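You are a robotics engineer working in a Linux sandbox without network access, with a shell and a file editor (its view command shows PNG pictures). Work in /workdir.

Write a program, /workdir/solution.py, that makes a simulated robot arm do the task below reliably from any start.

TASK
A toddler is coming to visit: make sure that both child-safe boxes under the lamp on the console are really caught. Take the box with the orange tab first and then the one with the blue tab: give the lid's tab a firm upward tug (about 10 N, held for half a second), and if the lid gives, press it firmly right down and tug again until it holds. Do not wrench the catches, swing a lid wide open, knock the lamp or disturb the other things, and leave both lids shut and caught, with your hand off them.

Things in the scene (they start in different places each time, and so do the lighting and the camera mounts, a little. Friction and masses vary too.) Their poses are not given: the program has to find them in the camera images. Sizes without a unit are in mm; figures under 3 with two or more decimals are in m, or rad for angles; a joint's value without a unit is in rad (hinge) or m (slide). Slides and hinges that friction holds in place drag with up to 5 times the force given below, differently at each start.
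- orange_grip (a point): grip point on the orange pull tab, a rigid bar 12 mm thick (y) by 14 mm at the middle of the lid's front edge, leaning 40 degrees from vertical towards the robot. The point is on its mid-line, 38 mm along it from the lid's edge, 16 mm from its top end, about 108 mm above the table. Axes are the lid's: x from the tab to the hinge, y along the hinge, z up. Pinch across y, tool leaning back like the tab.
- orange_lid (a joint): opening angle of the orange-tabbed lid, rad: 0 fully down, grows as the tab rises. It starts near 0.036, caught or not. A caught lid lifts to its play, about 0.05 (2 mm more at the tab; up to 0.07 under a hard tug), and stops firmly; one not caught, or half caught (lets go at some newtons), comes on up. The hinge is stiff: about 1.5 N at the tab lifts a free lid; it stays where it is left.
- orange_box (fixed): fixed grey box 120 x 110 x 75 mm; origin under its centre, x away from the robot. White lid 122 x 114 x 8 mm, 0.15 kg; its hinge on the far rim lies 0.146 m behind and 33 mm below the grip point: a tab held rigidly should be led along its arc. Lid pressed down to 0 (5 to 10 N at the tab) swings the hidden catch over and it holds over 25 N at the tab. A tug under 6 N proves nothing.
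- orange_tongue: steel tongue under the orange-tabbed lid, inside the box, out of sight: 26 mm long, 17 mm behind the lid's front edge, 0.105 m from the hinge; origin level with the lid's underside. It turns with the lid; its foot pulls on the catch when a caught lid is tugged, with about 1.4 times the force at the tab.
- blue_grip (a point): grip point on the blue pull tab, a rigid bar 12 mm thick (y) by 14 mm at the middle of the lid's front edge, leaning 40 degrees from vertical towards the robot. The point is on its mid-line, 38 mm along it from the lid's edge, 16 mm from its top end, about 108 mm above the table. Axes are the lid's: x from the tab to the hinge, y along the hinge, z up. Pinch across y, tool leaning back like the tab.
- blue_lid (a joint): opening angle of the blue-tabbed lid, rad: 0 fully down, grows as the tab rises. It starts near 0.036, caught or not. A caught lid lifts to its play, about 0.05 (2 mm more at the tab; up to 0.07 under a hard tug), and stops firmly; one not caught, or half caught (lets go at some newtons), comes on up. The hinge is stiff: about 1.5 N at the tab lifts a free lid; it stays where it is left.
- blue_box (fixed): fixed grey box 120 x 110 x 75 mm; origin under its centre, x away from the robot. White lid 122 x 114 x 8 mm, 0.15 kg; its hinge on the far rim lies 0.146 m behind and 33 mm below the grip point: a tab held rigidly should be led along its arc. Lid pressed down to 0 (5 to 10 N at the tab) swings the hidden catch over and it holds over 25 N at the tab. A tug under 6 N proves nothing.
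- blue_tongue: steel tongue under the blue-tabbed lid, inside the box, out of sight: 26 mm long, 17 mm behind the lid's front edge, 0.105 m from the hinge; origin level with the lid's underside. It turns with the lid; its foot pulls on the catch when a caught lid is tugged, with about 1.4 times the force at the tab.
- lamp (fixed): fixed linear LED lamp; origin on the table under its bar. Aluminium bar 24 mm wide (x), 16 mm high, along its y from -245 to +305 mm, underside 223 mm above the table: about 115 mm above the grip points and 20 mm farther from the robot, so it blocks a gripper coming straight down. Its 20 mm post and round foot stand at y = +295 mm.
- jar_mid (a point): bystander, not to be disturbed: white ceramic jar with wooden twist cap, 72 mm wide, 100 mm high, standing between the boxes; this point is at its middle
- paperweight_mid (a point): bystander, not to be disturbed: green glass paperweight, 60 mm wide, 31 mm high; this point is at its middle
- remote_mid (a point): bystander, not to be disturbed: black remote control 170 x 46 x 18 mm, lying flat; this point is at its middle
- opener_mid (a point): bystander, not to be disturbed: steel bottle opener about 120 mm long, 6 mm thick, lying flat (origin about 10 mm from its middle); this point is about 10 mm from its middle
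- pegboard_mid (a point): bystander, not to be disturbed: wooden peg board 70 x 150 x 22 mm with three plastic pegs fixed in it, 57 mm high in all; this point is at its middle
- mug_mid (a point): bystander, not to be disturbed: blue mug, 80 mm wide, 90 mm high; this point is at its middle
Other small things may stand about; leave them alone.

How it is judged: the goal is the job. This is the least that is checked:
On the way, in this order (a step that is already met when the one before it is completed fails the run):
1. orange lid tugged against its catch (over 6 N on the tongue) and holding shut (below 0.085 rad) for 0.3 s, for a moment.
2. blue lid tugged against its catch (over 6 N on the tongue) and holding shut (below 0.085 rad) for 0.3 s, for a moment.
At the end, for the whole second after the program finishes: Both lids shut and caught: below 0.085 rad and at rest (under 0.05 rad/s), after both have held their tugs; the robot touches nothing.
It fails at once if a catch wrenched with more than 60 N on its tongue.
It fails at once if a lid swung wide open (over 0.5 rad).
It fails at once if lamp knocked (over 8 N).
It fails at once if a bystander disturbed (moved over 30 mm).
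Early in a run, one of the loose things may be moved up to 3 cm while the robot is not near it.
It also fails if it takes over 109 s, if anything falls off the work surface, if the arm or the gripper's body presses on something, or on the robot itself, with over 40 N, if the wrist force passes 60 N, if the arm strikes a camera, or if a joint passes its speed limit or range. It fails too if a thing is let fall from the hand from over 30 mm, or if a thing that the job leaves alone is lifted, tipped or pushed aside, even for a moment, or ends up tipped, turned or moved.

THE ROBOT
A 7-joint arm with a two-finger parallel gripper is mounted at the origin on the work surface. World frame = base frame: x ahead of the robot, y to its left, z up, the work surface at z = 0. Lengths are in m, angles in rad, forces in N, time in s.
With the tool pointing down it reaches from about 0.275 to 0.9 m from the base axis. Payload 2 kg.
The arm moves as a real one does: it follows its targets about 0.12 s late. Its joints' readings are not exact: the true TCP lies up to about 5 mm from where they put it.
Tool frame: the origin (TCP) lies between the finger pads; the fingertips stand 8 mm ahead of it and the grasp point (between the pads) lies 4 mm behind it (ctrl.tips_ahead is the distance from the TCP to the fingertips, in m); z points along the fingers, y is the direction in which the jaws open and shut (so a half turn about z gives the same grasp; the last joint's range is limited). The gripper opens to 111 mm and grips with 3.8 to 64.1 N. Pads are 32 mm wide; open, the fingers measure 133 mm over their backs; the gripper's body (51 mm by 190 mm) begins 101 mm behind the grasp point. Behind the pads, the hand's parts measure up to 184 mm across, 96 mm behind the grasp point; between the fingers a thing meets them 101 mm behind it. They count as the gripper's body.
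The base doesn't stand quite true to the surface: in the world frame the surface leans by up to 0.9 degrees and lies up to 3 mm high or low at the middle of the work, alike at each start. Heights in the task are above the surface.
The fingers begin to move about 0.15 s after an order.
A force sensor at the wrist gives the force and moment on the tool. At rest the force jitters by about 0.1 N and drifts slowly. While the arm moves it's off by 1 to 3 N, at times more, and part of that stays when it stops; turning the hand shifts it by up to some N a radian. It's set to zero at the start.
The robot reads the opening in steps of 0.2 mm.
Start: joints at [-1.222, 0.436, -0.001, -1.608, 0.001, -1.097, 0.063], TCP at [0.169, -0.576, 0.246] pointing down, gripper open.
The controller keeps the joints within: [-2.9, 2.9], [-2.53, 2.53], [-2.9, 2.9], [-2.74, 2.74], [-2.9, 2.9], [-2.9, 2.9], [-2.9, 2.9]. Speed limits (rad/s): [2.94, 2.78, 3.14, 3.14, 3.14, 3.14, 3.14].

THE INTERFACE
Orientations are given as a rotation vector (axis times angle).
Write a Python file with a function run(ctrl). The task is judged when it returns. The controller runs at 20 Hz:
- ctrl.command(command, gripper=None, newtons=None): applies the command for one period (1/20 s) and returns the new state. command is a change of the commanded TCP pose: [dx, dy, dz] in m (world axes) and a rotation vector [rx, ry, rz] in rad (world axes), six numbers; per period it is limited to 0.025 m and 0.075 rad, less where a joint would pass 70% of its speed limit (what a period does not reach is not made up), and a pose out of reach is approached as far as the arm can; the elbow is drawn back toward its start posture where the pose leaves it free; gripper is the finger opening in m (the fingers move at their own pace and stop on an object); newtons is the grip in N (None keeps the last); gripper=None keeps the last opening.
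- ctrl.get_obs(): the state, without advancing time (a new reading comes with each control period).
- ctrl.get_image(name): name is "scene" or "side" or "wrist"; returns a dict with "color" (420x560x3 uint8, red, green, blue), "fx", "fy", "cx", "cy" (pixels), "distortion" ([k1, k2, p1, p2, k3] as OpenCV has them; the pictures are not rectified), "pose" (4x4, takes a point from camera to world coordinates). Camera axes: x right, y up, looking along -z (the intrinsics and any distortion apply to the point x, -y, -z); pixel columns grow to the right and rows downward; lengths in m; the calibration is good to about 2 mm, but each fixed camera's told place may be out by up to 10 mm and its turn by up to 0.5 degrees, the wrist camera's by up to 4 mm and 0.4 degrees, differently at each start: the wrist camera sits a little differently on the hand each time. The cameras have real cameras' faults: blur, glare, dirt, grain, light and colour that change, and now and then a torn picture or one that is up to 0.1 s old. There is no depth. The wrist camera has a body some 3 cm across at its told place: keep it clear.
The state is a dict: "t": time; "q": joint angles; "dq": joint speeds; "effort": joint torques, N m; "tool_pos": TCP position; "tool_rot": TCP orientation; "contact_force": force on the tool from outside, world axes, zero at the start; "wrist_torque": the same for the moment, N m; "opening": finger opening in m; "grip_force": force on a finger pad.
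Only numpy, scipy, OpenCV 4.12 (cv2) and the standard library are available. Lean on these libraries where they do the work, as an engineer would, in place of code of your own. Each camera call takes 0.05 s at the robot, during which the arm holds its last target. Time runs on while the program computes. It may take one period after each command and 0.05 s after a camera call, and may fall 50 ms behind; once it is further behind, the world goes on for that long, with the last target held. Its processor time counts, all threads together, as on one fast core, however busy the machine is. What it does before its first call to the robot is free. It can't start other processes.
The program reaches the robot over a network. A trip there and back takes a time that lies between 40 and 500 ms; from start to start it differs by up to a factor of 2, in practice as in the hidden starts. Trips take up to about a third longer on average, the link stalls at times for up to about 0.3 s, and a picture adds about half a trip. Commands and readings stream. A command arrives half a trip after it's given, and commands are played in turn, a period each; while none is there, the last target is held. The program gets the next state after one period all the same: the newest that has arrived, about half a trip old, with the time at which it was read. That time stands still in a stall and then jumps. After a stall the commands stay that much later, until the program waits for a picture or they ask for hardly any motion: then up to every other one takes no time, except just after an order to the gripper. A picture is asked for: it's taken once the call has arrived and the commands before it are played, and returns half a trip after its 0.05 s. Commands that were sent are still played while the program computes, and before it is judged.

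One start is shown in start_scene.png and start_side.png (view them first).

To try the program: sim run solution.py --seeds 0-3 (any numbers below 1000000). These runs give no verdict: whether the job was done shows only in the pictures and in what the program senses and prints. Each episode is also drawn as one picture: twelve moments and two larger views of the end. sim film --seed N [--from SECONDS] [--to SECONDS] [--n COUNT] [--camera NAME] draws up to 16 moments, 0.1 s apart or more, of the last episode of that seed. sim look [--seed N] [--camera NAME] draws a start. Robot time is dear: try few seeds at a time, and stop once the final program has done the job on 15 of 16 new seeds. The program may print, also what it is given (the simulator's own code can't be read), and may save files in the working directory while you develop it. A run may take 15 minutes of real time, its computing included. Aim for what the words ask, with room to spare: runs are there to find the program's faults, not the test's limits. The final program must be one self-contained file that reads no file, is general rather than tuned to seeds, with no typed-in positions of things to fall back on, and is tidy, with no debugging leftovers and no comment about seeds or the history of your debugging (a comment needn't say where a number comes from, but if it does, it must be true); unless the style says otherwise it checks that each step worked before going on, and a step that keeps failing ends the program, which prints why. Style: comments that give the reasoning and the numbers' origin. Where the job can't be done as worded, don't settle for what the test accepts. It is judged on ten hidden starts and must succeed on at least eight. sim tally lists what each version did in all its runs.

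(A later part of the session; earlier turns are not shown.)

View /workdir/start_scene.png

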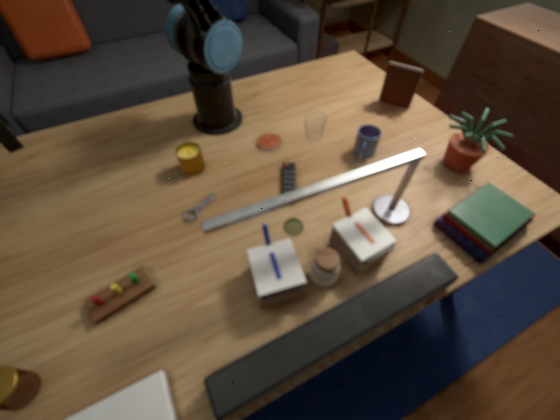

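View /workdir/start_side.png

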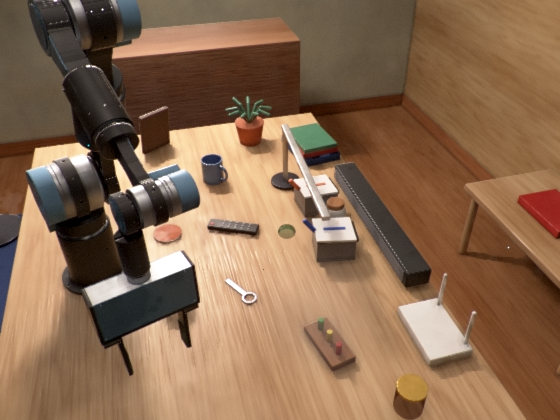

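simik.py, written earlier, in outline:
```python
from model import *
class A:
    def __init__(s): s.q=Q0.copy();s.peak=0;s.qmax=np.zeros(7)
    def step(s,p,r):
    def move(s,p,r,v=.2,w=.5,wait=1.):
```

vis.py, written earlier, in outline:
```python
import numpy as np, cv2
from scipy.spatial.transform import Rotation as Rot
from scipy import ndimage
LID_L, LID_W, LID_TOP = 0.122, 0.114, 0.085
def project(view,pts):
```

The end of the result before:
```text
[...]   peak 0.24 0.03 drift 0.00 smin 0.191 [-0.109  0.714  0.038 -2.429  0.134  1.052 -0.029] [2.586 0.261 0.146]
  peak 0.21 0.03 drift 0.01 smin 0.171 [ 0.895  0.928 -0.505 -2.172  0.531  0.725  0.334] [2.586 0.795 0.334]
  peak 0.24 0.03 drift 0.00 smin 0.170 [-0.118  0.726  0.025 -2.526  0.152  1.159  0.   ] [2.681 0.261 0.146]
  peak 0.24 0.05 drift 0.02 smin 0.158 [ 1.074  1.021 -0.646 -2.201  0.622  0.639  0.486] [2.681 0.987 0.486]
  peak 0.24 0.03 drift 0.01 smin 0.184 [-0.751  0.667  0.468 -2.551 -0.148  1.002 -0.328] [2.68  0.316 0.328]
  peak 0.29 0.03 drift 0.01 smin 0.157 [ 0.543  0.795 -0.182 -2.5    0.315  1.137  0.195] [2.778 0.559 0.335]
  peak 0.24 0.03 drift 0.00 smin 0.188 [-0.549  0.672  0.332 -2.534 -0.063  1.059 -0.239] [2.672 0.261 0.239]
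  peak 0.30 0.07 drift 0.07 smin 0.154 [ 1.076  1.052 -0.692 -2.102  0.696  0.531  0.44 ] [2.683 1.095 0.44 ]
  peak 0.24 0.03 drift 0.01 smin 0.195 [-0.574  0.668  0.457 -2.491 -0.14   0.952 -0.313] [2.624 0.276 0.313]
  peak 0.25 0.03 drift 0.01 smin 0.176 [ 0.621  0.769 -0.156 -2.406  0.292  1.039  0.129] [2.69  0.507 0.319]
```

```bash
cd /workdir; cat > simik2.py <<'E'
from simik import *
import sys,itertools
from multiprocessing import Pool
HAND=np.array([[x,y,z] for x in(-.0255,.0255) for y in np.linspace(-.095,.095,9) for z in(-.1,-.13,-.16,-.2)]+[[x,y,z] for x in(-.016,.016) for y in(-.04,.04) for z in (.008,-.02,-.05,-.08)]+[[.087,-.014,-.175]])
class B(A):
    def step(s,p,r):
        A.step(s,p,r);P,R,J=fk(s.q);h=s.Z.inv().apply(HAND@R.T+P-s.o)
        d=np.linalg.norm(np.maximum(0,abs(h-[0,.03,.231])-[.012,.275,.008]),axis=1).min();s.cl=min(s.cl,d);s.sm=min(s.sm,np.linalg.svd(J)[1][-1])
def one(arg):
    seed,lean,side,blend,back=arg
    g=np.random.default_rng(seed);ry=g.uniform(-.22,.22);Z=Rot.from_euler('z',ry);c=np.array([g.uniform(.66,.74),g.uniform(-.06,.06),0])
    tabs=[]
    for s in(-1,1):
        yaw=ry+g.uniform(-.14,.14);tabs.append((c+Z.apply([g.uniform(-.01,.01),s*.128,.108])-.086*np.array([np.cos(yaw),np.sin(yaw),0]),yaw))
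    a=B();a.Z=Z;a.o=c+Z.apply([-.066,0,0]);a.cl=1;a.sm=1
    e=tabs[0][0]+Z.apply([-.05,-side,.08])
    a.move(e,tool(blend*np.arctan2(e[1],e[0])+(1-blend)*ry,lean),wait=0)
    dr=0
    for p,yaw in tabs[::g.choice([1,-1])]:
        r=tool(yaw,lean);ax=r.apply([0,0,1]);a.move(p-back*ax,r,wait=1.5,v=.15);a.move(p,r,v=.05);dr=max(dr,abs(a.drift));a.move(p,r,wait=4);a.move(p-back*ax,r,wait=0,v=.08)
    return a.peak,a.cl,a.sm,dr,a.qmax[4]
with Pool(4) as P:
  for lean,side,blend,back in itertools.product((35,40),(.2,),(0,.5,1),(.06,)):
    r=np.array(P.map(one,[(s,lean,side,blend,back) for s in range(40)]))
    print(lean,side,blend,back,'peak/clear/smin/drift/q5 max',r.max(0),'min',r.min(0),'mean',r.mean(0))
E
OMP_NUM_THREADS=1 python3 simik2.py
cat > rect.py <<'E'
from vis import *
import glob,pickle
rows=[]
for f in sorted(glob.glob('data/p1_*')):
    r=[]
    for name,l,v,o in pickle.load(open(f,'rb'))['views'][1::2]:
        c=project(v,np.array([l[0]-.02,l[1],.08])).astype(int)
        r.append(cv2.resize(v['color'][c[1]-85:c[1]+85,c[0]-85:c[0]+85],None,fx=3.5,fy=3.5,interpolation=cv2.INTER_CUBIC))
    rows.append(np.vstack(r))
cv2.imwrite('v.png',np.hstack(rows)[...,::-1])
E
python3 rect.py
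```

View /workdir/v.png

```text
35 0.2 0 0.06 peak/clear/smin/drift/q5 max [0.436 0.047 0.096 0.188 0.973] min [0.172 0.028 0.028 0.017 0.531] mean [0.297 0.037 0.062 0.061 0.74 ]
35 0.2 0.5 0.06 peak/clear/smin/drift/q5 max [0.401 0.047 0.105 0.083 0.606] min [0.16  0.028 0.046 0.012 0.3  ] mean [0.272 0.037 0.078 0.033 0.448]
35 0.2 1 0.06 peak/clear/smin/drift/q5 max [0.401 0.047 0.112 0.059 0.574] min [0.16  0.028 0.061 0.002 0.151] mean [0.262 0.036 0.088 0.019 0.346]
40 0.2 0 0.06 peak/clear/smin/drift/q5 max [1.24  0.056 0.079 0.457 2.48 ] min [0.17  0.037 0.008 0.003 0.791] mean [0.385 0.046 0.039 0.104 1.802]
40 0.2 0.5 0.06 peak/clear/smin/drift/q5 max [2.444 0.056 0.104 0.411 2.307] min [0.156 0.037 0.013 0.024 0.393] mean [0.308 0.044 0.07  0.054 0.762]
40 0.2 1 0.06 peak/clear/smin/drift/q5 max [0.37  0.054 0.107 0.086 0.921] min [0.152 0.031 0.056 0.009 0.164] mean [0.24  0.04  0.087 0.033 0.546]
```

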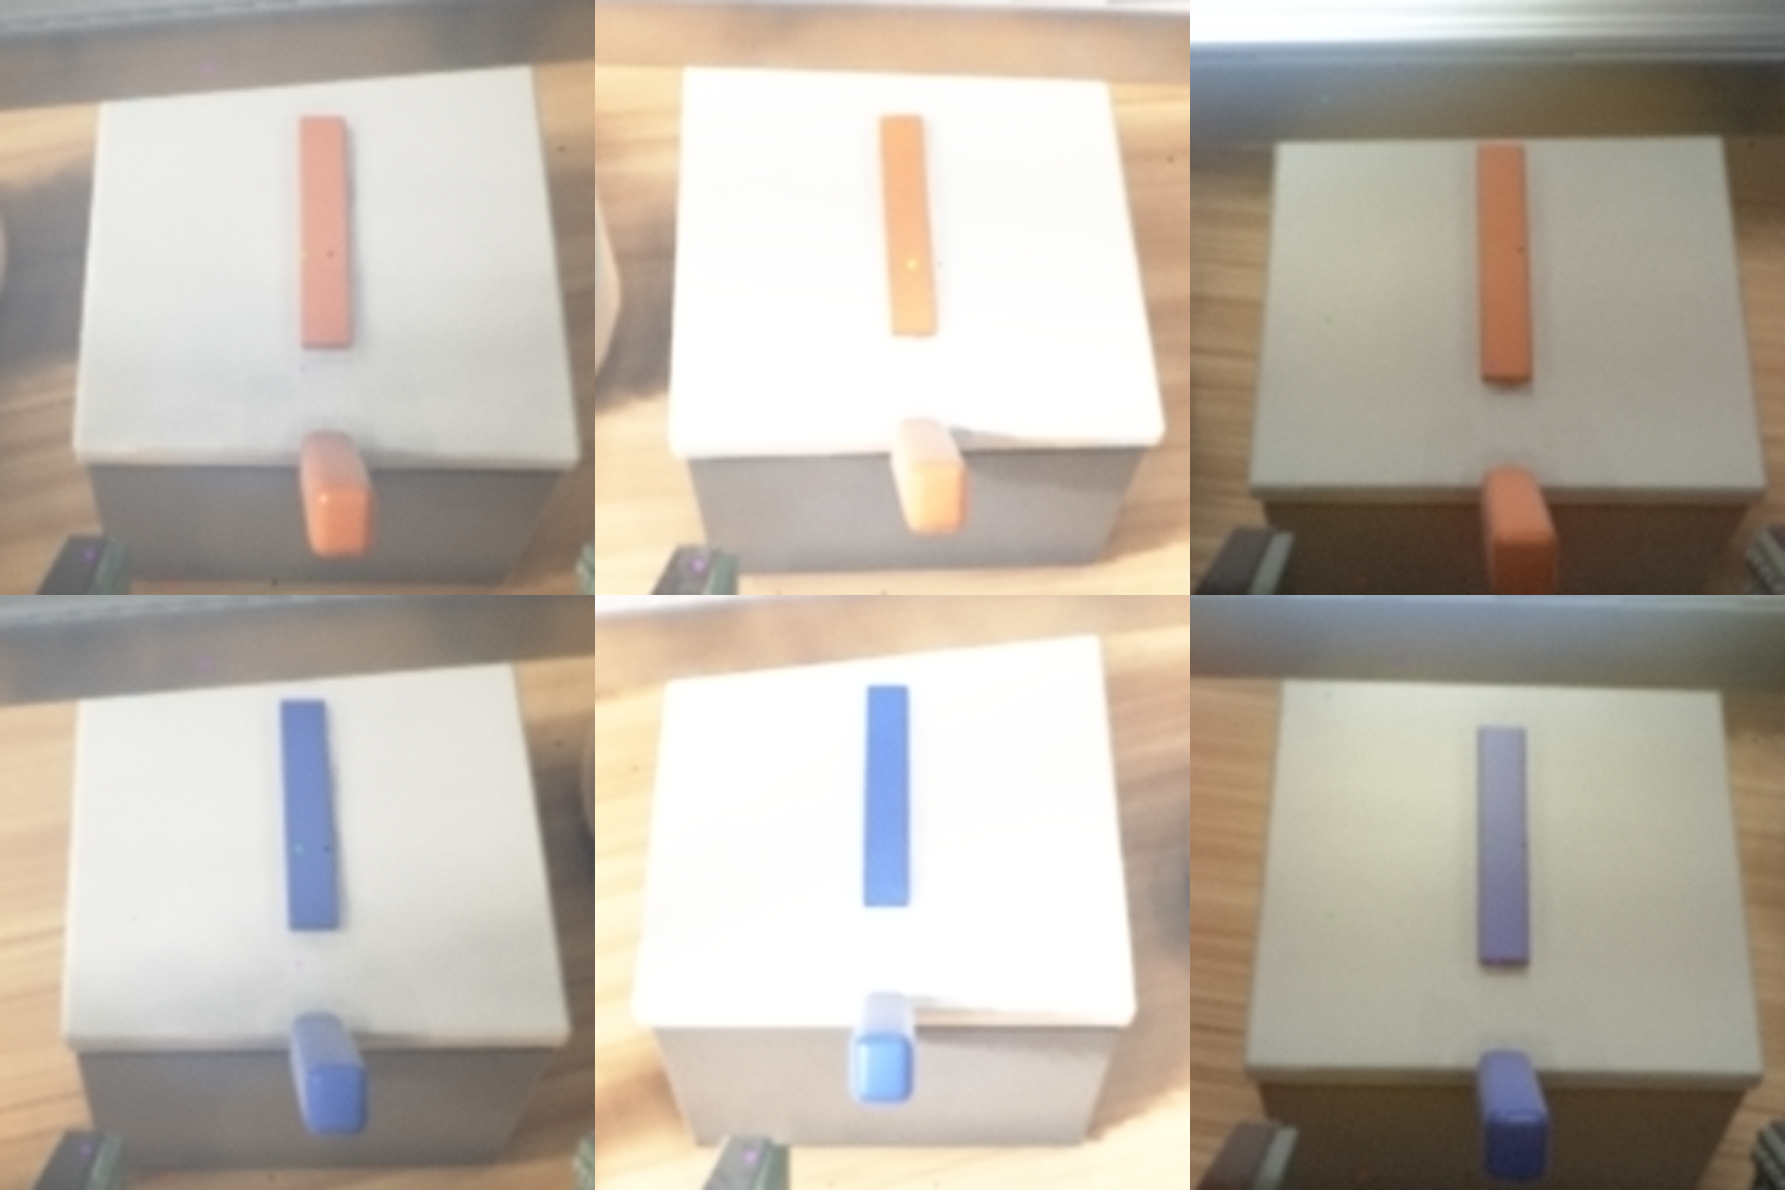

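```bash
cd /workdir; cat > fit.py <<'E'
from vis import *
from scipy.optimize import minimize
import glob,pickle,time
np.set_printoptions(precision=3, suppress=True,linewidth=200)
LEAN=np.radians(40);GRIP=np.array([-.146,0,.033]);UP=np.array([-np.sin(LEAN),0,np.cos(LEAN)]);AC=np.array([np.cos(LEAN),0,np.sin(LEAN)])
def edges():
    E=[];X,Y=np.eye(3)[:2];tip=GRIP+.016*UP
    for s in(-1,1):
        E+=[([-.119,s*.057,.008],[-.04,s*.057,.008],Y),([-.09,s*.006,.009],[-.04,s*.006,.009],Y),
            ([-.122,s*.015,.008],[-.122,s*.053,.008],X),([-.122,s*.015,0],[-.122,s*.053,0],X),
            (tip+s*.006*Y-.005*AC,tip+s*.006*Y+.007*AC,Y)]
    E+=[(tip-.004*Y-.007*AC,tip+.004*Y-.007*AC,AC)]
    return np.array([[np.linspace(a,b,12)+k*.001*n for k in(-1,1)] for a,b,n in E])
ED=edges()
def world(p,pts): return pts@Rot.from_euler('ZY',[p[3],.036]).as_matrix().T+p[:3]
def contrast(view,img,pts):
    uv=project(view,pts).astype('f4');c=cv2.remap(img,uv.reshape(-1,ED.size//3,2),None,cv2.INTER_LINEAR).reshape(pts.shape).mean(-2)
    return np.linalg.norm(c[...,0,:]-c[...,1,:],axis=-1)
def fit(view,p0):
    img=view['color'].astype('f4');soft=cv2.GaussianBlur(img,(0,0),1.5)
    g=np.arange(-.026,.0261,.002);sh=np.array([[x,y,0] for x in g for y in g]);c=[]
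    for dy in np.arange(-.12,.121,.04):
      p=p0+[0,0,0,dy];s=np.sqrt(contrast(view,soft,world(p,ED)+sh[:,None,None,None])).sum(-1);c.append((s.max(),p+np.r_[sh[s.argmax()],0]))
    p=max(c,key=lambda a:a[0])[1]
    for im in(soft,cv2.GaussianBlur(img,(0,0),.7)):
        p=minimize(lambda p:-np.sqrt(contrast(view,im,world(p,ED))).sum(),p,method='Nelder-Mead',options=dict(initial_simplex=p+np.vstack([np.zeros(4),np.diag([.002,.002,.004,.02])]),xatol=1e-4,fatol=1e-3)).x
    return p,contrast(view,im,world(p,ED))
rows=[]
for f in sorted(glob.glob('data/p1_*')):
    r=[]
    for name,l,v,o in pickle.load(open(f,'rb'))['views']:
        p0=np.array([l[0]+.061*np.cos(l[2]),l[1]+.061*np.sin(l[2]),.075,l[2]]);t=time.process_time();p,c=fit(v,p0)
        xs=np.arange(-.11,-.01,.0005);prof=cv2.remap(v['color'].astype('f4'),project(v,world(p,np.c_[xs,0*xs,0*xs+.009])).astype('f4')[None],None,cv2.INTER_LINEAR)[0].min(1);gr=np.gradient(prof)
        print(name,p,(p-p0)*1000,c.round(),round(time.process_time()-t,2),xs[gr[:80].argmin()].round(4),xs[gr.argmax()].round(4))
        c=project(v,world(p,np.array([-.09,0,0]))).astype(int)
        im=cv2.resize(v['color'][c[1]-85:c[1]+85,c[0]-85:c[0]+85],None,fx=3,fy=3,interpolation=cv2.INTER_CUBIC)
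        for u in project(v,world(p,ED.mean(1))).reshape(-1,2): cv2.circle(im,tuple(((u-c+85)*3+1).round().astype(int)),1,(0,255,0),-1)
        r.append(im)
    rows.append(np.hstack(r))
cv2.imwrite('v.png',np.vstack(rows)[...,::-1])
E
python3 fit.py
```

View /workdir/v.png

```text
orange [ 0.725 -0.189  0.07  -0.275] [ -2.496 -11.897  -5.156 -24.989] [ 84.  29.  32.  61.  56. 115.  53.  24.  71.  90.  56.] 0.13 -0.096 -0.0245
orange [ 0.725 -0.189  0.069 -0.273] [ -2.161 -11.614  -6.209 -23.17 ] [ 88.  23.  31.  57.  51. 100.  38.  21.  64.  74.  63.] 0.12 -0.096 -0.0245
blue [ 0.761  0.064  0.072 -0.252] [ 1.229 -7.562 -3.379 -1.86 ] [93. 53. 29. 49. 33. 37. 73. 20. 49. 51. 28.] 0.12 -0.096 -0.0245
blue [ 0.761  0.065  0.072 -0.252] [ 0.646 -7.265 -3.362 -2.216] [104.  51.  34.  60.  38.  41.  84.  31.  50.  57.  33.] 0.12 -0.0955 -0.025
orange [ 0.751 -0.179  0.073 -0.093] [ 1.559 -4.839 -1.974  6.885] [ 91.  61.  34.  99.  61. 117.  59.   5. 100.  76.  47.] 0.11 -0.0955 -0.0265
orange [ 0.751 -0.178  0.072 -0.09 ] [ 1.414 -4.254 -3.38   9.84 ] [ 95.  56.  21. 103.  53. 104.  48.   5.  84.  57.  47.] 0.11 -0.0955 -0.026
blue [ 0.792  0.06   0.075 -0.297] [ 5.375 -5.533 -0.432  3.189] [124.  95.  33.  93.  46.  27. 102.   2.  77.  50.  46.] 0.12 -0.0945 -0.026
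blue [ 0.792  0.061  0.075 -0.295] [ 5.456 -5.101 -0.462  4.966] [102.  89.  18.  92.  56.  25.  81.   1.  60.  42.  46.] 0.12 -0.095 -0.026
orange [ 0.783 -0.071  0.067  0.091] [-5.985 -2.549 -7.641 -8.586] [42. 35. 62. 34. 32. 42. 37. 62. 32. 38. 12.] 0.12 -0.097 -0.0255
orange [ 0.781 -0.071  0.068  0.096] [-7.498 -1.819 -6.767 -3.943] [44. 43. 73. 34. 29. 47. 44. 78. 35. 38. 12.] 0.13 -0.0985 -0.094
blue [0.746 0.19  0.069 0.132] [ -3.173  -1.703  -6.368 -17.748] [35. 43. 68. 31. 30. 43. 46. 70. 30. 28. 14.] 0.12 -0.0965 -0.023
blue [0.744 0.191 0.069 0.135] [ -4.983  -1.485  -5.73  -15.132] [40. 55. 78. 31. 29. 44. 54. 81. 33. 28. 18.] 0.12 -0.0985 -0.094
```

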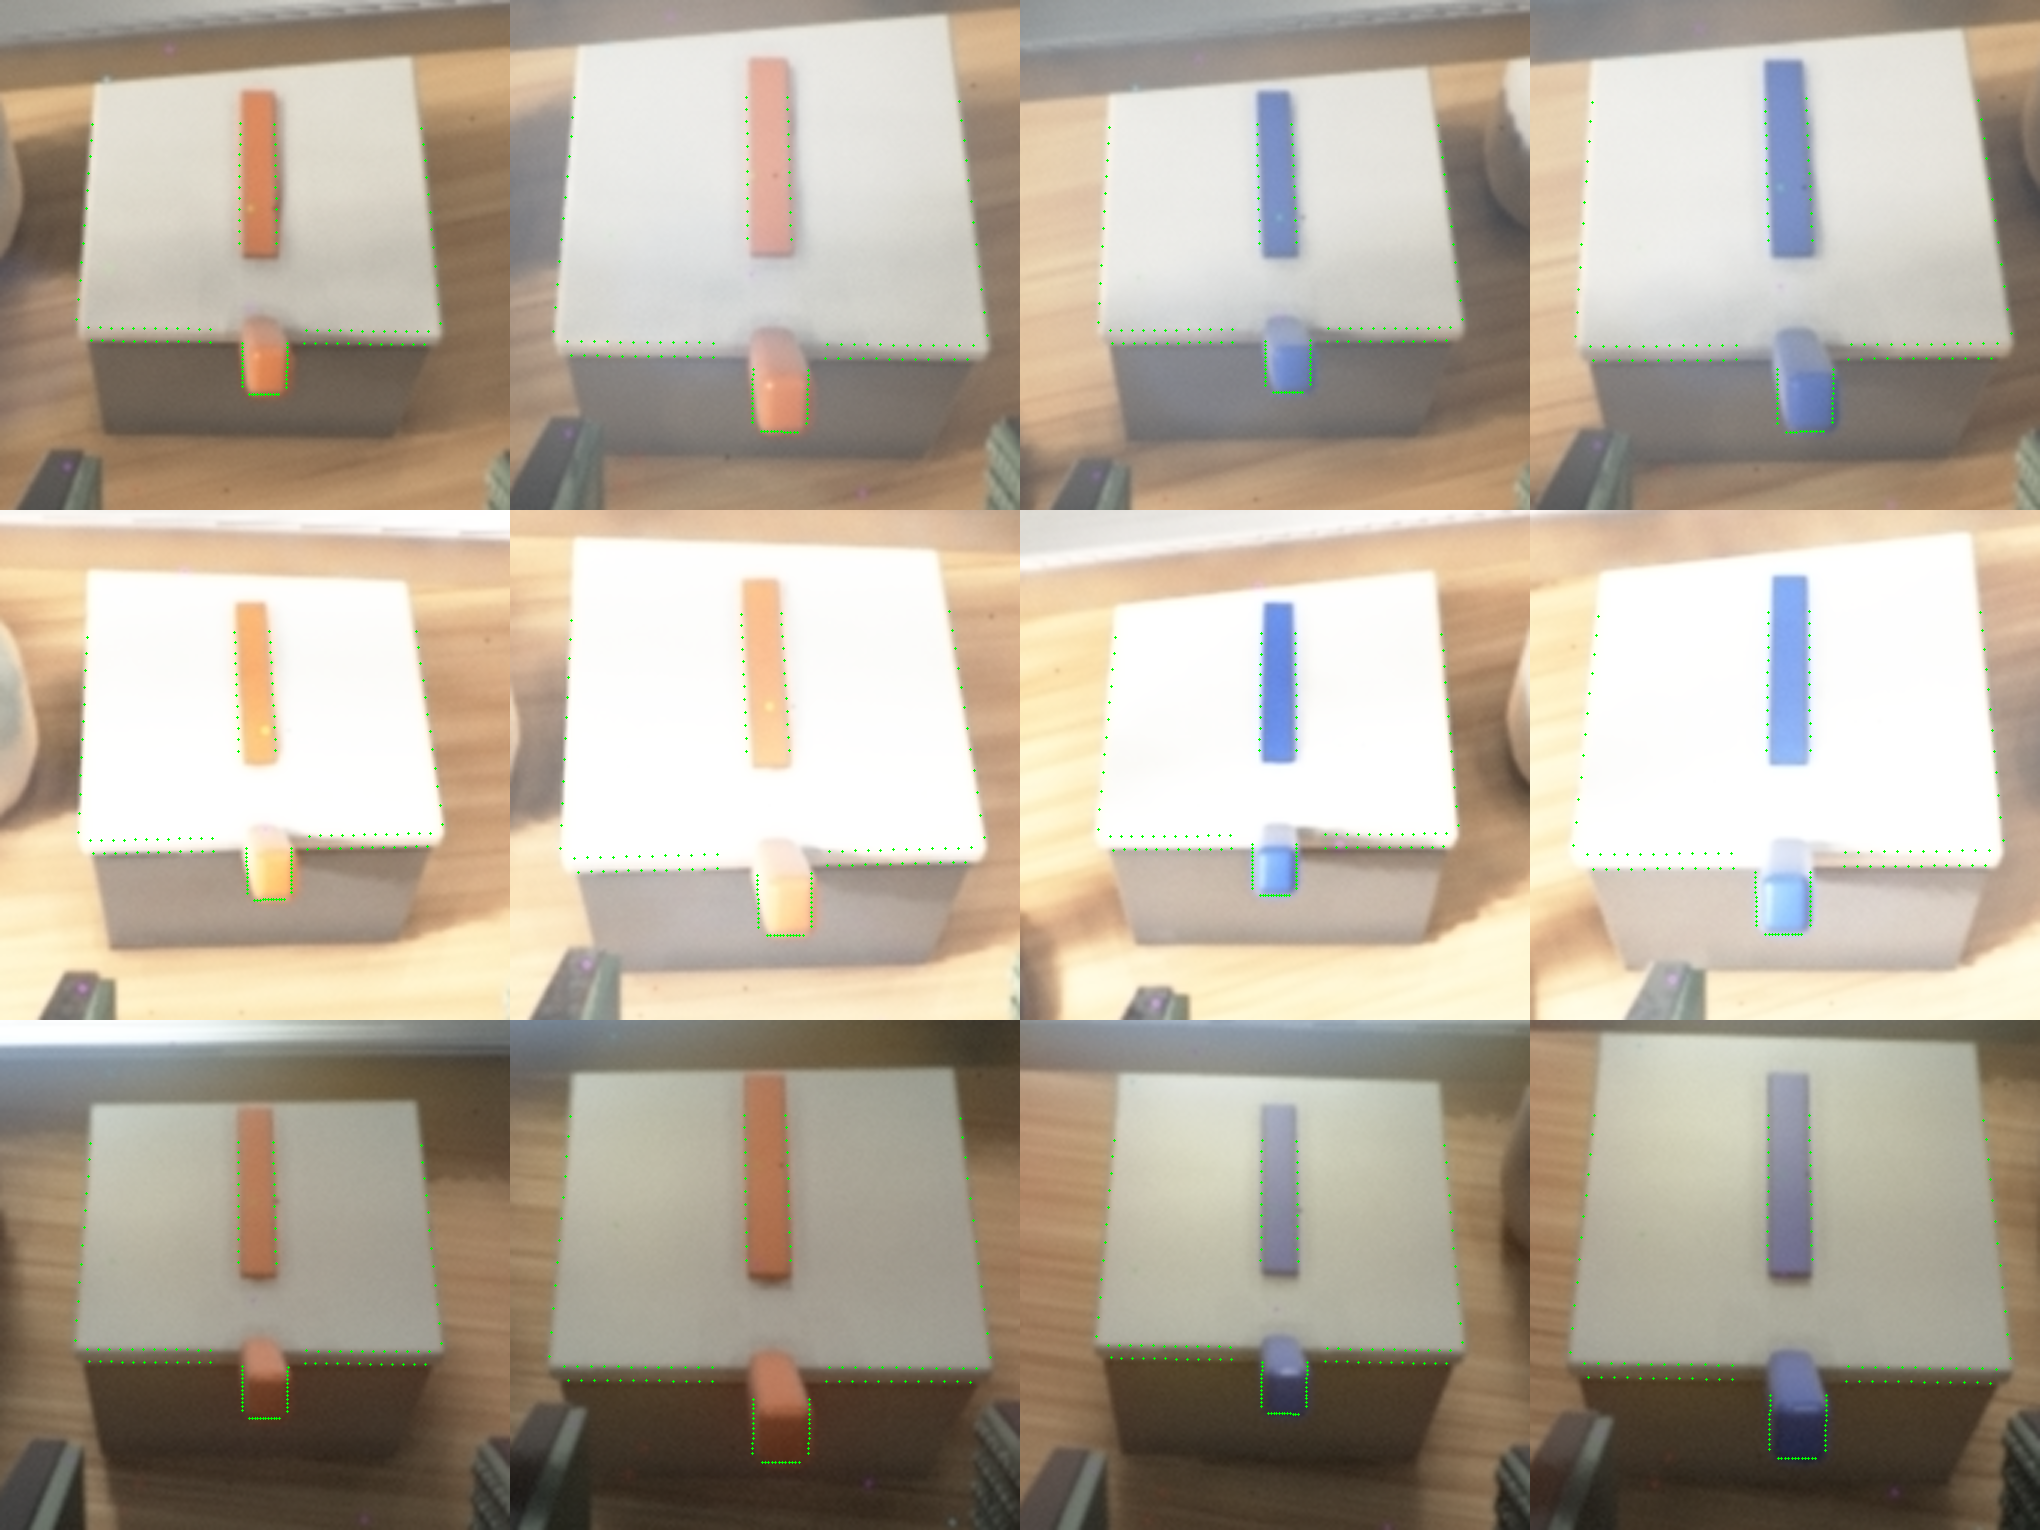

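```bash
cd /workdir; cat > core.py <<'E'
"""Make sure that the two child-safe boxes are caught: orange first, then blue.

The scene camera finds the lids and the wrist camera measures each from close by.
The hand pinches the tab and leads it along its arc under force control: tug, and
if the lid gives, press it right down and tug again.  Units: m, rad, N, s.
"""
import cv2
import numpy as np
from scipy import ndimage, optimize
from scipy.spatial.transform import Rotation

PERIOD = 0.05
X, Y, Z = np.eye(3)

# Geometry from the task.  Lid frame: origin at the middle of the hinge, x from the
# tab to the hinge, y along the hinge, z up.
HINGE_HEIGHT = 0.075
LID_LENGTH, LID_WIDTH, LID_THICKNESS = 0.122, 0.114, 0.008
START_ANGLE = 0.036
GRIP = np.array([-0.146, 0.0, 0.033])
RADIUS = np.linalg.norm(GRIP)
TAB_WIDTH, TAB_DEPTH, TAB_ABOVE_GRIP = 0.012, 0.014, 0.016
TAB_LEAN = np.radians(40)
# Each lid has a stripe of its tab's colour in its middle, measured in wrist pictures.
STRIPE_LENGTH, STRIPE_WIDTH = 0.070, 0.012

# Backed off this far along the tab, the fingertips pass well over it, the whole hand is
# in front of the lamp and the wrist camera sees the lid under the lamp's bar.
STAND_OFF = 0.06
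OPEN_TO_LOOK = 0.08     # the fingers are out of the camera's view of the box
OPEN_AT_TAB = 0.04      # 14 mm free on each side; the camera's mount errs by some 5 mm


class StepFailed(Exception):
    """A step did not work; the message says why."""


# ---------------------------------------------------------------------------- seeing

def sample(view, image, points):
    """Colours of `image`, a picture taken as `view`, at world points of shape (..., n, 3)."""
    pose = view["pose"]
    local = (points - pose[:3, 3]) @ pose[:3, :3]
    x, y = -local[..., 0] / local[..., 2], local[..., 1] / local[..., 2]
    # OpenCV's lens model, written out because cv2.projectPoints also works out a
    # Jacobian, which is slow for hundreds of thousands of points.
    k1, k2, p1, p2, k3 = view["distortion"]
    r2 = x * x + y * y
    scale = 1 + r2 * (k1 + r2 * (k2 + r2 * k3)) + 2 * (p1 * y + p2 * x)
    pixels = np.stack([view["fx"] * (x * scale + p2 * r2) + view["cx"],
                       view["fy"] * (y * scale + p1 * r2) + view["cy"]], axis=-1)
    pixels = pixels.reshape(len(points), -1, 2).astype(np.float32)
    colours = cv2.remap(image, pixels, None, cv2.INTER_LINEAR, borderMode=cv2.BORDER_REPLICATE)
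    return colours.reshape(points.shape)


class Lid:
    """Where a lid is: the middle of its hinge, and its turn about the vertical."""

    def __init__(self, hinge, yaw):
        self.hinge, self.yaw = np.asarray(hinge), yaw
        self.rotation = Rotation.from_euler("ZY", [yaw, START_ANGLE])
        self.grip = self.to_world(GRIP)

    def to_world(self, points):
        return points @ self.rotation.as_matrix().T + self.hinge


def spot_lids(view):
    """Both lids by colour, to about 15 mm, or None if the picture does not show them clearly.

    The picture is redrawn from above at the lids' height, over the arm's reach ahead of it,
    and matched with a white square that has a stripe inside and a darker rim outside.
    """
    cell, half = 0.003, 32      # the template's half side, in cells, takes a turned lid
    xs, ys = np.arange(0.2, 1.1, cell), np.arange(-0.6, 0.6, cell)
    plane = np.stack(np.meshgrid(xs, ys, HINGE_HEIGHT + LID_THICKNESS, indexing="ij"), -1)[:, :, 0]
    top = sample(view, view["color"].astype(np.float32), plane)
    white = top.min(axis=2)     # wood, orange and blue are each dark in some channel
    dx, dy = np.mgrid[-half:half + 1, -half:half + 1] * cell

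    def regions(yaw):
        along = abs(dx * np.cos(yaw) + dy * np.sin(yaw))
        across = abs(dy * np.cos(yaw) - dx * np.sin(yaw))
        outside = np.maximum(along - LID_LENGTH / 2, across - LID_WIDTH / 2)
        stripe = (along < STRIPE_LENGTH / 2) & (across < STRIPE_WIDTH / 2)
        return (outside < 0) & ~stripe, stripe, (outside >= 0) & (outside < 4 * cell)

    def correlation(yaw):
        face, stripe, rim = regions(yaw)
        light, dark = 0.5 * face / face.sum(), 0.2 * stripe / stripe.sum() + 0.3 * rim / rim.sum()
        mean, mean_square = (cv2.filter2D(white ** n, -1, light + dark) for n in (1, 2))
        grain = 5.0             # grey levels; keeps blank areas from scoring
        return cv2.filter2D(white, -1, light - dark) / np.sqrt(mean_square - mean ** 2 + grain ** 2)

    yaws = np.arange(-0.7, 0.71, 0.05)      # the tabs face the robot, roughly
    scores = np.array([correlation(yaw) for yaw in yaws])
    best = np.pad(scores.max(axis=0)[half:-half, half:-half], half)
    # In trial pictures lids scored about 0.8 and nothing else over 0.5.
    peaks = np.argwhere((best == ndimage.maximum_filter(best, 2 * half)) & (best > 0.55))
    found = []
    for i, j in sorted(peaks, key=lambda peak: -best[tuple(peak)])[:2]:
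        yaw = yaws[scores[:, i, j].argmax()]
        face, stripe, _ = regions(yaw)
        patch = top[i - half:i + half + 1, j - half:j + half + 1] + 1
        # Dividing by the white of the lid takes out the colour of the light.
        red, _, blue = patch[stripe].mean(axis=0) / patch[face].mean(axis=0)
        hinge = [xs[i] + LID_LENGTH / 2 * np.cos(yaw), ys[j] + LID_LENGTH / 2 * np.sin(yaw),
                 HINGE_HEIGHT]
        found.append((np.log(red / blue), Lid(hinge, yaw)))
    if len(found) < 2:
        return None
    (cool, blue_lid), (warm, orange_lid) = sorted(found, key=lambda entry: entry[0])
    if warm - cool < 0.25:      # the two stripes differed by over 0.6 in trial pictures
        return None
    return {"orange": orange_lid, "blue": blue_lid}


def edge_probes():
    """Points 1 mm to either side of the edges that the wrist camera sees, in the lid frame.

    Shape: (edge, side, point, 3).  The far third of the lid is left out: the lamp may hide it.
    """
    front, far, top = -LID_LENGTH, -LID_LENGTH / 3, LID_THICKNESS
    stripe_end = -(LID_LENGTH + STRIPE_LENGTH) / 2
    tab_x, _, tab_z = Rotation.from_euler("y", -TAB_LEAN).as_matrix().T
    tip = GRIP + TAB_ABOVE_GRIP * tab_z - TAB_DEPTH / 2 * tab_x     # low edge of the tab's end
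    edges = [(tip - TAB_WIDTH / 3 * Y, tip + TAB_WIDTH / 3 * Y, tab_x),
             ([stripe_end, -STRIPE_WIDTH / 3, top], [stripe_end, STRIPE_WIDTH / 3, top], X)]
    for sign in (-1, 1):
        side, stripe, tab = sign * np.array([LID_WIDTH, STRIPE_WIDTH, TAB_WIDTH]) / 2
        edges += [([front, side, top], [far, side, top], Y),
                  ([stripe_end, stripe, top], [far, stripe, top], Y),
                  ([front, 0.3 * side, top], [front, 0.9 * side, top], X),
                  ([front, 0.3 * side, 0], [front, 0.9 * side, 0], X),
                  (tip + tab * Y, tip + tab * Y + TAB_DEPTH * tab_x, Y)]
    return np.array([[np.linspace(a, b, 12) + offset * normal for offset in (-0.001, 0.001)]
                     for a, b, normal in edges])


def fit_lid(view, guess):
    """The lid near `guess` whose edges best match a wrist picture, or None if none does."""
    probes = edge_probes()
    soft, sharp = (cv2.GaussianBlur(view["color"].astype(np.float32), (0, 0), sigma)
                   for sigma in (1.5, 0.7))

    def contrasts(image, points):
        sides = sample(view, image, points).mean(axis=-2)
        return np.linalg.norm(sides[..., 0, :] - sides[..., 1, :], axis=-1)

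    def cost(image, points):
        # The root favours many matched edges over a few strong ones.
        return -np.sqrt(contrasts(image, points)).sum(axis=-1)

    def placed(pose):
        return Lid(pose[:3], pose[3]).to_world(probes)

    # A grid wider than the scene camera's error, then a polish that frees the height too.
    steps = np.arange(-0.026, 0.027, 0.002)
    shifts = np.array([[x, y, 0.0] for x in steps for y in steps])
    yaws = guess.yaw + np.linspace(-0.12, 0.12, 7)
    costs = np.array([cost(soft, placed(np.r_[guess.hinge, yaw]) + shifts[:, None, None, None])
                      for yaw in yaws])
    i, j = np.unravel_index(costs.argmin(), costs.shape)
    pose = np.r_[guess.hinge + shifts[j], yaws[i]]
    simplex = np.vstack([np.zeros(4), np.diag([0.002, 0.002, 0.004, 0.02])])
    for image in (soft, sharp):
        pose = optimize.minimize(lambda p: cost(image, placed(p)), pose, method="Nelder-Mead",
                                 options={"initial_simplex": pose + simplex, "fatol": 1e-3}).x
    # True edges differ by some tens of grey levels; table, arm and camera together put
    # the height out by less than 20 mm.
    if np.median(contrasts(sharp, placed(pose))) < 10 or abs(pose[2] - HINGE_HEIGHT) > 0.02:
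        return None
    return Lid(pose[:3], pose[3])


def find_lids(ctrl):
    """Look until both lids are seen; the side camera, which the lamp hinders, comes last."""
    for camera in ["scene"] * 5 + ["side"] * 2:
        lids = spot_lids(ctrl.get_image(camera))
        if lids:
            return lids
    raise StepFailed("the fixed cameras do not show an orange-tabbed and a blue-tabbed lid")


def measure_lid(ctrl, guess):
    """Fit wrist pictures until two agree, so that a torn or stale one cannot mislead."""
    fits = []
    for _ in range(8):
        lid = fit_lid(ctrl.get_image("wrist"), guess)
        if lid is None:
            continue
        for other in fits:
            if np.linalg.norm(lid.grip - other.grip) < 0.002 and abs(lid.yaw - other.yaw) < 0.02:
                return Lid((lid.hinge + other.hinge) / 2, (lid.yaw + other.yaw) / 2)
        fits.append(lid)
    raise StepFailed("no two wrist pictures agree on where the lid is")


# ---------------------------------------------------------------------------- moving

def leaning(yaw):
    """Tool orientation along a tab: leaning back, jaws across the tab, camera on top."""
    return Rotation.from_euler("ZYX", [yaw, -TAB_LEAN, np.pi])


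class Arm:
    """Absolute moves on top of the controller's relative commands."""

    def __init__(self, ctrl):
        self.ctrl = ctrl
        self.state = ctrl.get_obs()
        self.pos, self.rot = self.measured()    # the commanded pose

    def measured(self):
        return np.array(self.state["tool_pos"]), Rotation.from_rotvec(self.state["tool_rot"])

    def force(self):
        return np.array(self.state["contact_force"])

    def step(self, pos, rot, **gripper):
        change = np.r_[pos - self.pos, (rot * self.rot.inv()).as_rotvec()]
        self.state = self.ctrl.command(change, **gripper)
        self.pos, self.rot = pos, rot

    def fingers(self, opening, newtons=None):
        self.step(self.pos, self.rot, gripper=opening, newtons=newtons)

    def hold(self, seconds):
        """Stand still, timed by the robot's clock so that a stall does not count; mean force."""
        end, forces = self.state["t"] + seconds, []
        while self.state["t"] < end or len(forces) * PERIOD < seconds:
            self.step(self.pos, self.rot)
            forces.append(self.force())
        return np.mean(forces, axis=0)

    def glide(self, pos, rot, speed):
        """Go straight through free space, easing in and out, at up to `speed` and 0.5 rad/s."""
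        pos0, rot0, force0 = self.pos, self.rot, self.force()
        turn = (rot * rot0.inv()).as_rotvec()
        seconds = 1.5 * max(np.linalg.norm(pos - pos0) / speed, np.linalg.norm(turn) / 0.5, 0.2)
        for u in np.linspace(0, 1, int(seconds / PERIOD) + 2)[1:]:
            share = u * u * (3 - 2 * u)
            self.step(pos0 + share * (pos - pos0), Rotation.from_rotvec(share * turn) * rot0)
            if np.linalg.norm(self.force() - force0) > 10:  # motion alone misreads by a few N
                self.step(*self.measured())
                raise StepFailed("the hand met something on its way")

    def move(self, pos, rot, speed):
        """Glide and check the arrival: the controller drops what a period does not reach."""
        for _ in range(4):
            self.glide(pos, rot, speed)
            self.hold(0.5)
            for _ in range(10):
                before = self.measured()[0]
                self.hold(0.15)
                if np.linalg.norm(self.measured()[0] - before) < 0.0003:
                    break
            at, turned = self.measured()
            if np.linalg.norm(at - pos) < 0.0015 and (turned * rot.inv()).magnitude() < 0.01:
                return
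            self.hold(0.8)      # a stall may have left commands to be played
            self.pos, self.rot = self.measured()
        raise StepFailed("the arm does not arrive where it is sent")


def swing_round(arm, lids):
    """Bring the hand from its start on the right to the near end of the row, before the lamp.

    Leaning 40 degrees, the wrist is almost straight; were the upper arm upright as well, the
    arm would be singular.  So the hand stays low and far out, facing away from the base.
    """
    right, left = sorted((lid.grip for lid in lids.values()), key=lambda grip: grip[1])
    along = (left - right) / np.linalg.norm(left - right)
    entry = right - 0.22 * along - 0.055 * np.cross(along, Z) + 0.08 * Z
    arm.glide(entry, leaning(np.arctan2(entry[1], entry[0])), speed=0.22)


def stand_off(lid):
    rot = leaning(lid.yaw)
    return lid.grip - STAND_OFF * rot.apply(Z), rot

E
cat > logwrap.py <<'E'

import pickle as _pk
_run=run
class _P:
    def __init__(s,c): s.c=c;s.log=[];s.views=[];s.tips_ahead=c.tips_ahead;s.MotionError=c.MotionError;s.cp=None
    def get_obs(s):
        o=s.c.get_obs()
        if s.cp is None: s.cp=np.array(o['tool_pos'])
        return o
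    def get_image(s,n):
        v=s.c.get_image(n);s.views.append((n,v));return v
    def command(s,c,**k):
        o=s.c.command(c,**k);s.cp=s.cp+c[:3];s.log.append(dict(o,cp=s.cp,k=k));return o
def run(ctrl):
    p=_P(ctrl)
    try: _run(p)
    finally:
        f='data/r_%d.pkl'%int(abs(p.views[0][1]['pose'][0][3])*1e6);print(f)
        _pk.dump(dict(log=p.log,views=p.views),open(f,'wb'))
E
cat > p2.py <<'E'
def run(ctrl):
    np.set_printoptions(precision=3, suppress=True,linewidth=200)
    lids=find_lids(ctrl); arm=Arm(ctrl); swing_round(arm,lids)
    for name in lids:
        arm.fingers(OPEN_TO_LOOK); arm.move(*stand_off(lids[name]),0.15)
        lid=measure_lid(ctrl,lids[name]); print(name,lid.grip,lid.yaw,arm.state['t'])
        arm.fingers(OPEN_AT_TAB); pos,rot=stand_off(lid); arm.glide(pos,rot,0.05)
        arm.move(lid.grip+0.004*rot.apply(Z),rot,0.06)
        zero=arm.hold(0.4); arm.fingers(0,5); arm.hold(1.2)
        ay=lid.rotation.apply(Y); ar=lid.rotation.apply(GRIP/RADIUS); at=np.cross(ay,ar)
        print('closed',arm.state['opening'],arm.force()-zero)
        for i in range(50):
            arm.step(arm.pos+ay*np.clip((arm.force()-zero)@ay*0.0004,-.003,.003)*PERIOD,arm.rot)
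        print('centred',arm.state['opening'],arm.force()-zero)
        arm.fingers(0,40); arm.hold(1.0); print('firm',arm.state['opening'],arm.force()-zero)
        p0,r0=arm.pos,arm.rot; s=0
        for target in (10,-10,10,0):
            d=1 if target>0 else -1
            while d*((arm.force()-zero)@at-target)<0 and d*s<0.013 and np.linalg.norm(arm.force()-zero)<25:
                s+=d*0.003*PERIOD; T=Rotation.from_rotvec(ay*s/RADIUS)
                arm.step(lid.hinge+T.apply(p0-lid.hinge),T*r0)
            arm.hold(0.8); print(target,round(s*1e3,1),np.array([at,ay,ar])@(arm.force()-zero),arm.state['t'])
        arm.fingers(OPEN_AT_TAB); arm.hold(1.0); arm.glide(pos,rot,0.08)
E
cat core.py p2.py logwrap.py > probe2.py; sim run probe2.py --seeds 0-1
```

```text
seed 0: ran (54.32 s, 0.78 s of it while the program computed)
  peaks (forces smoothed over 0.04 s; joint_speed as a share of its limit): {'wrist_N': 43.32, 'joint_speed': 0.34}
  printed:
    orange [ 0.609 -0.164  0.112] -0.09298389592068931 6.875
    closed 0.012139 [-0.068 -0.751 -0.403]
    centred 0.012139 [ 0.364  0.021 -0.396]
    firm 0.011940000000000001 [ 1.289 -1.185 -0.924]
    10 13.1 [-3.436 -3.085 -7.13 ] 20.875
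    -10 -9.3 [27.838 -0.033 26.108] 29.175
    10 -9.3 [27.571  0.277 24.331] 29.9833
    0 -9.3 [27.116 -0.197 23.516] 30.7833
    blue [0.653 0.103 0.113] -0.292140101055578 36.775
    closed 0.012139 [-0.886  6.783  0.671]
    centred 0.012139 [ 0.505 -5.065 -0.856]
    firm 0.011940000000000001 [ 0.165 -5.81  -1.544]
    10 4.9 [-21.129  -4.156 -23.109] 48.0583
    -10 4.9 [-21.139  -4.087 -22.22 ] 48.9083
    10 4.9 [-21.628  -3.316 -22.252] 49.7083
    0 4.9 [-21.191  -3.211 -22.106] 50.5583
    data/r_991747.pkl
seed 1: ran (54.65 s, 0.81 s of it while the program computed)
  peaks (forces smoothed over 0.04 s; joint_speed as a share of its limit): {'wrist_N': 41.85, 'joint_speed': 0.25}
  printed:
    orange [ 0.639 -0.083  0.107] 0.09448036553274353 7.475
    closed 0.012139 [ 1.755 -6.255 -2.072]
    centred 0.012139 [-0.291  3.73   1.474]
    firm 0.011940000000000001 [1.34  4.592 0.847]
    10 13.1 [-1.513  0.766  4.937] 21.3333
    -10 -9.2 [16.522  6.892 22.2  ] 29.5917
    10 -9.2 [16.296  6.666 21.181] 30.4333
    0 -9.2 [15.954  6.857 21.481] 31.2333
    blue [0.602 0.173 0.109] 0.13460776982380623 37.2917
    closed 0.012139 [ 2.584 -5.714 -0.174]
    centred 0.012139 [ 3.603  3.818 -3.568]
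    firm 0.011940000000000001 [ 5.232  3.111 -4.218]
    10 4.6 [-22.318   1.132 -27.655] 48.475
    -10 4.6 [-24.261   0.872 -29.947] 49.325
    10 4.6 [-25.564   0.619 -31.265] 50.125
    0 4.6 [-26.432   0.354 -32.122] 50.925
    data/r_996333.pkl
seed 0 drawn, picture: /workdir/pics/film_11_0.png
seed 1 drawn, picture: /workdir/pics/film_11_1.png
2 run
```

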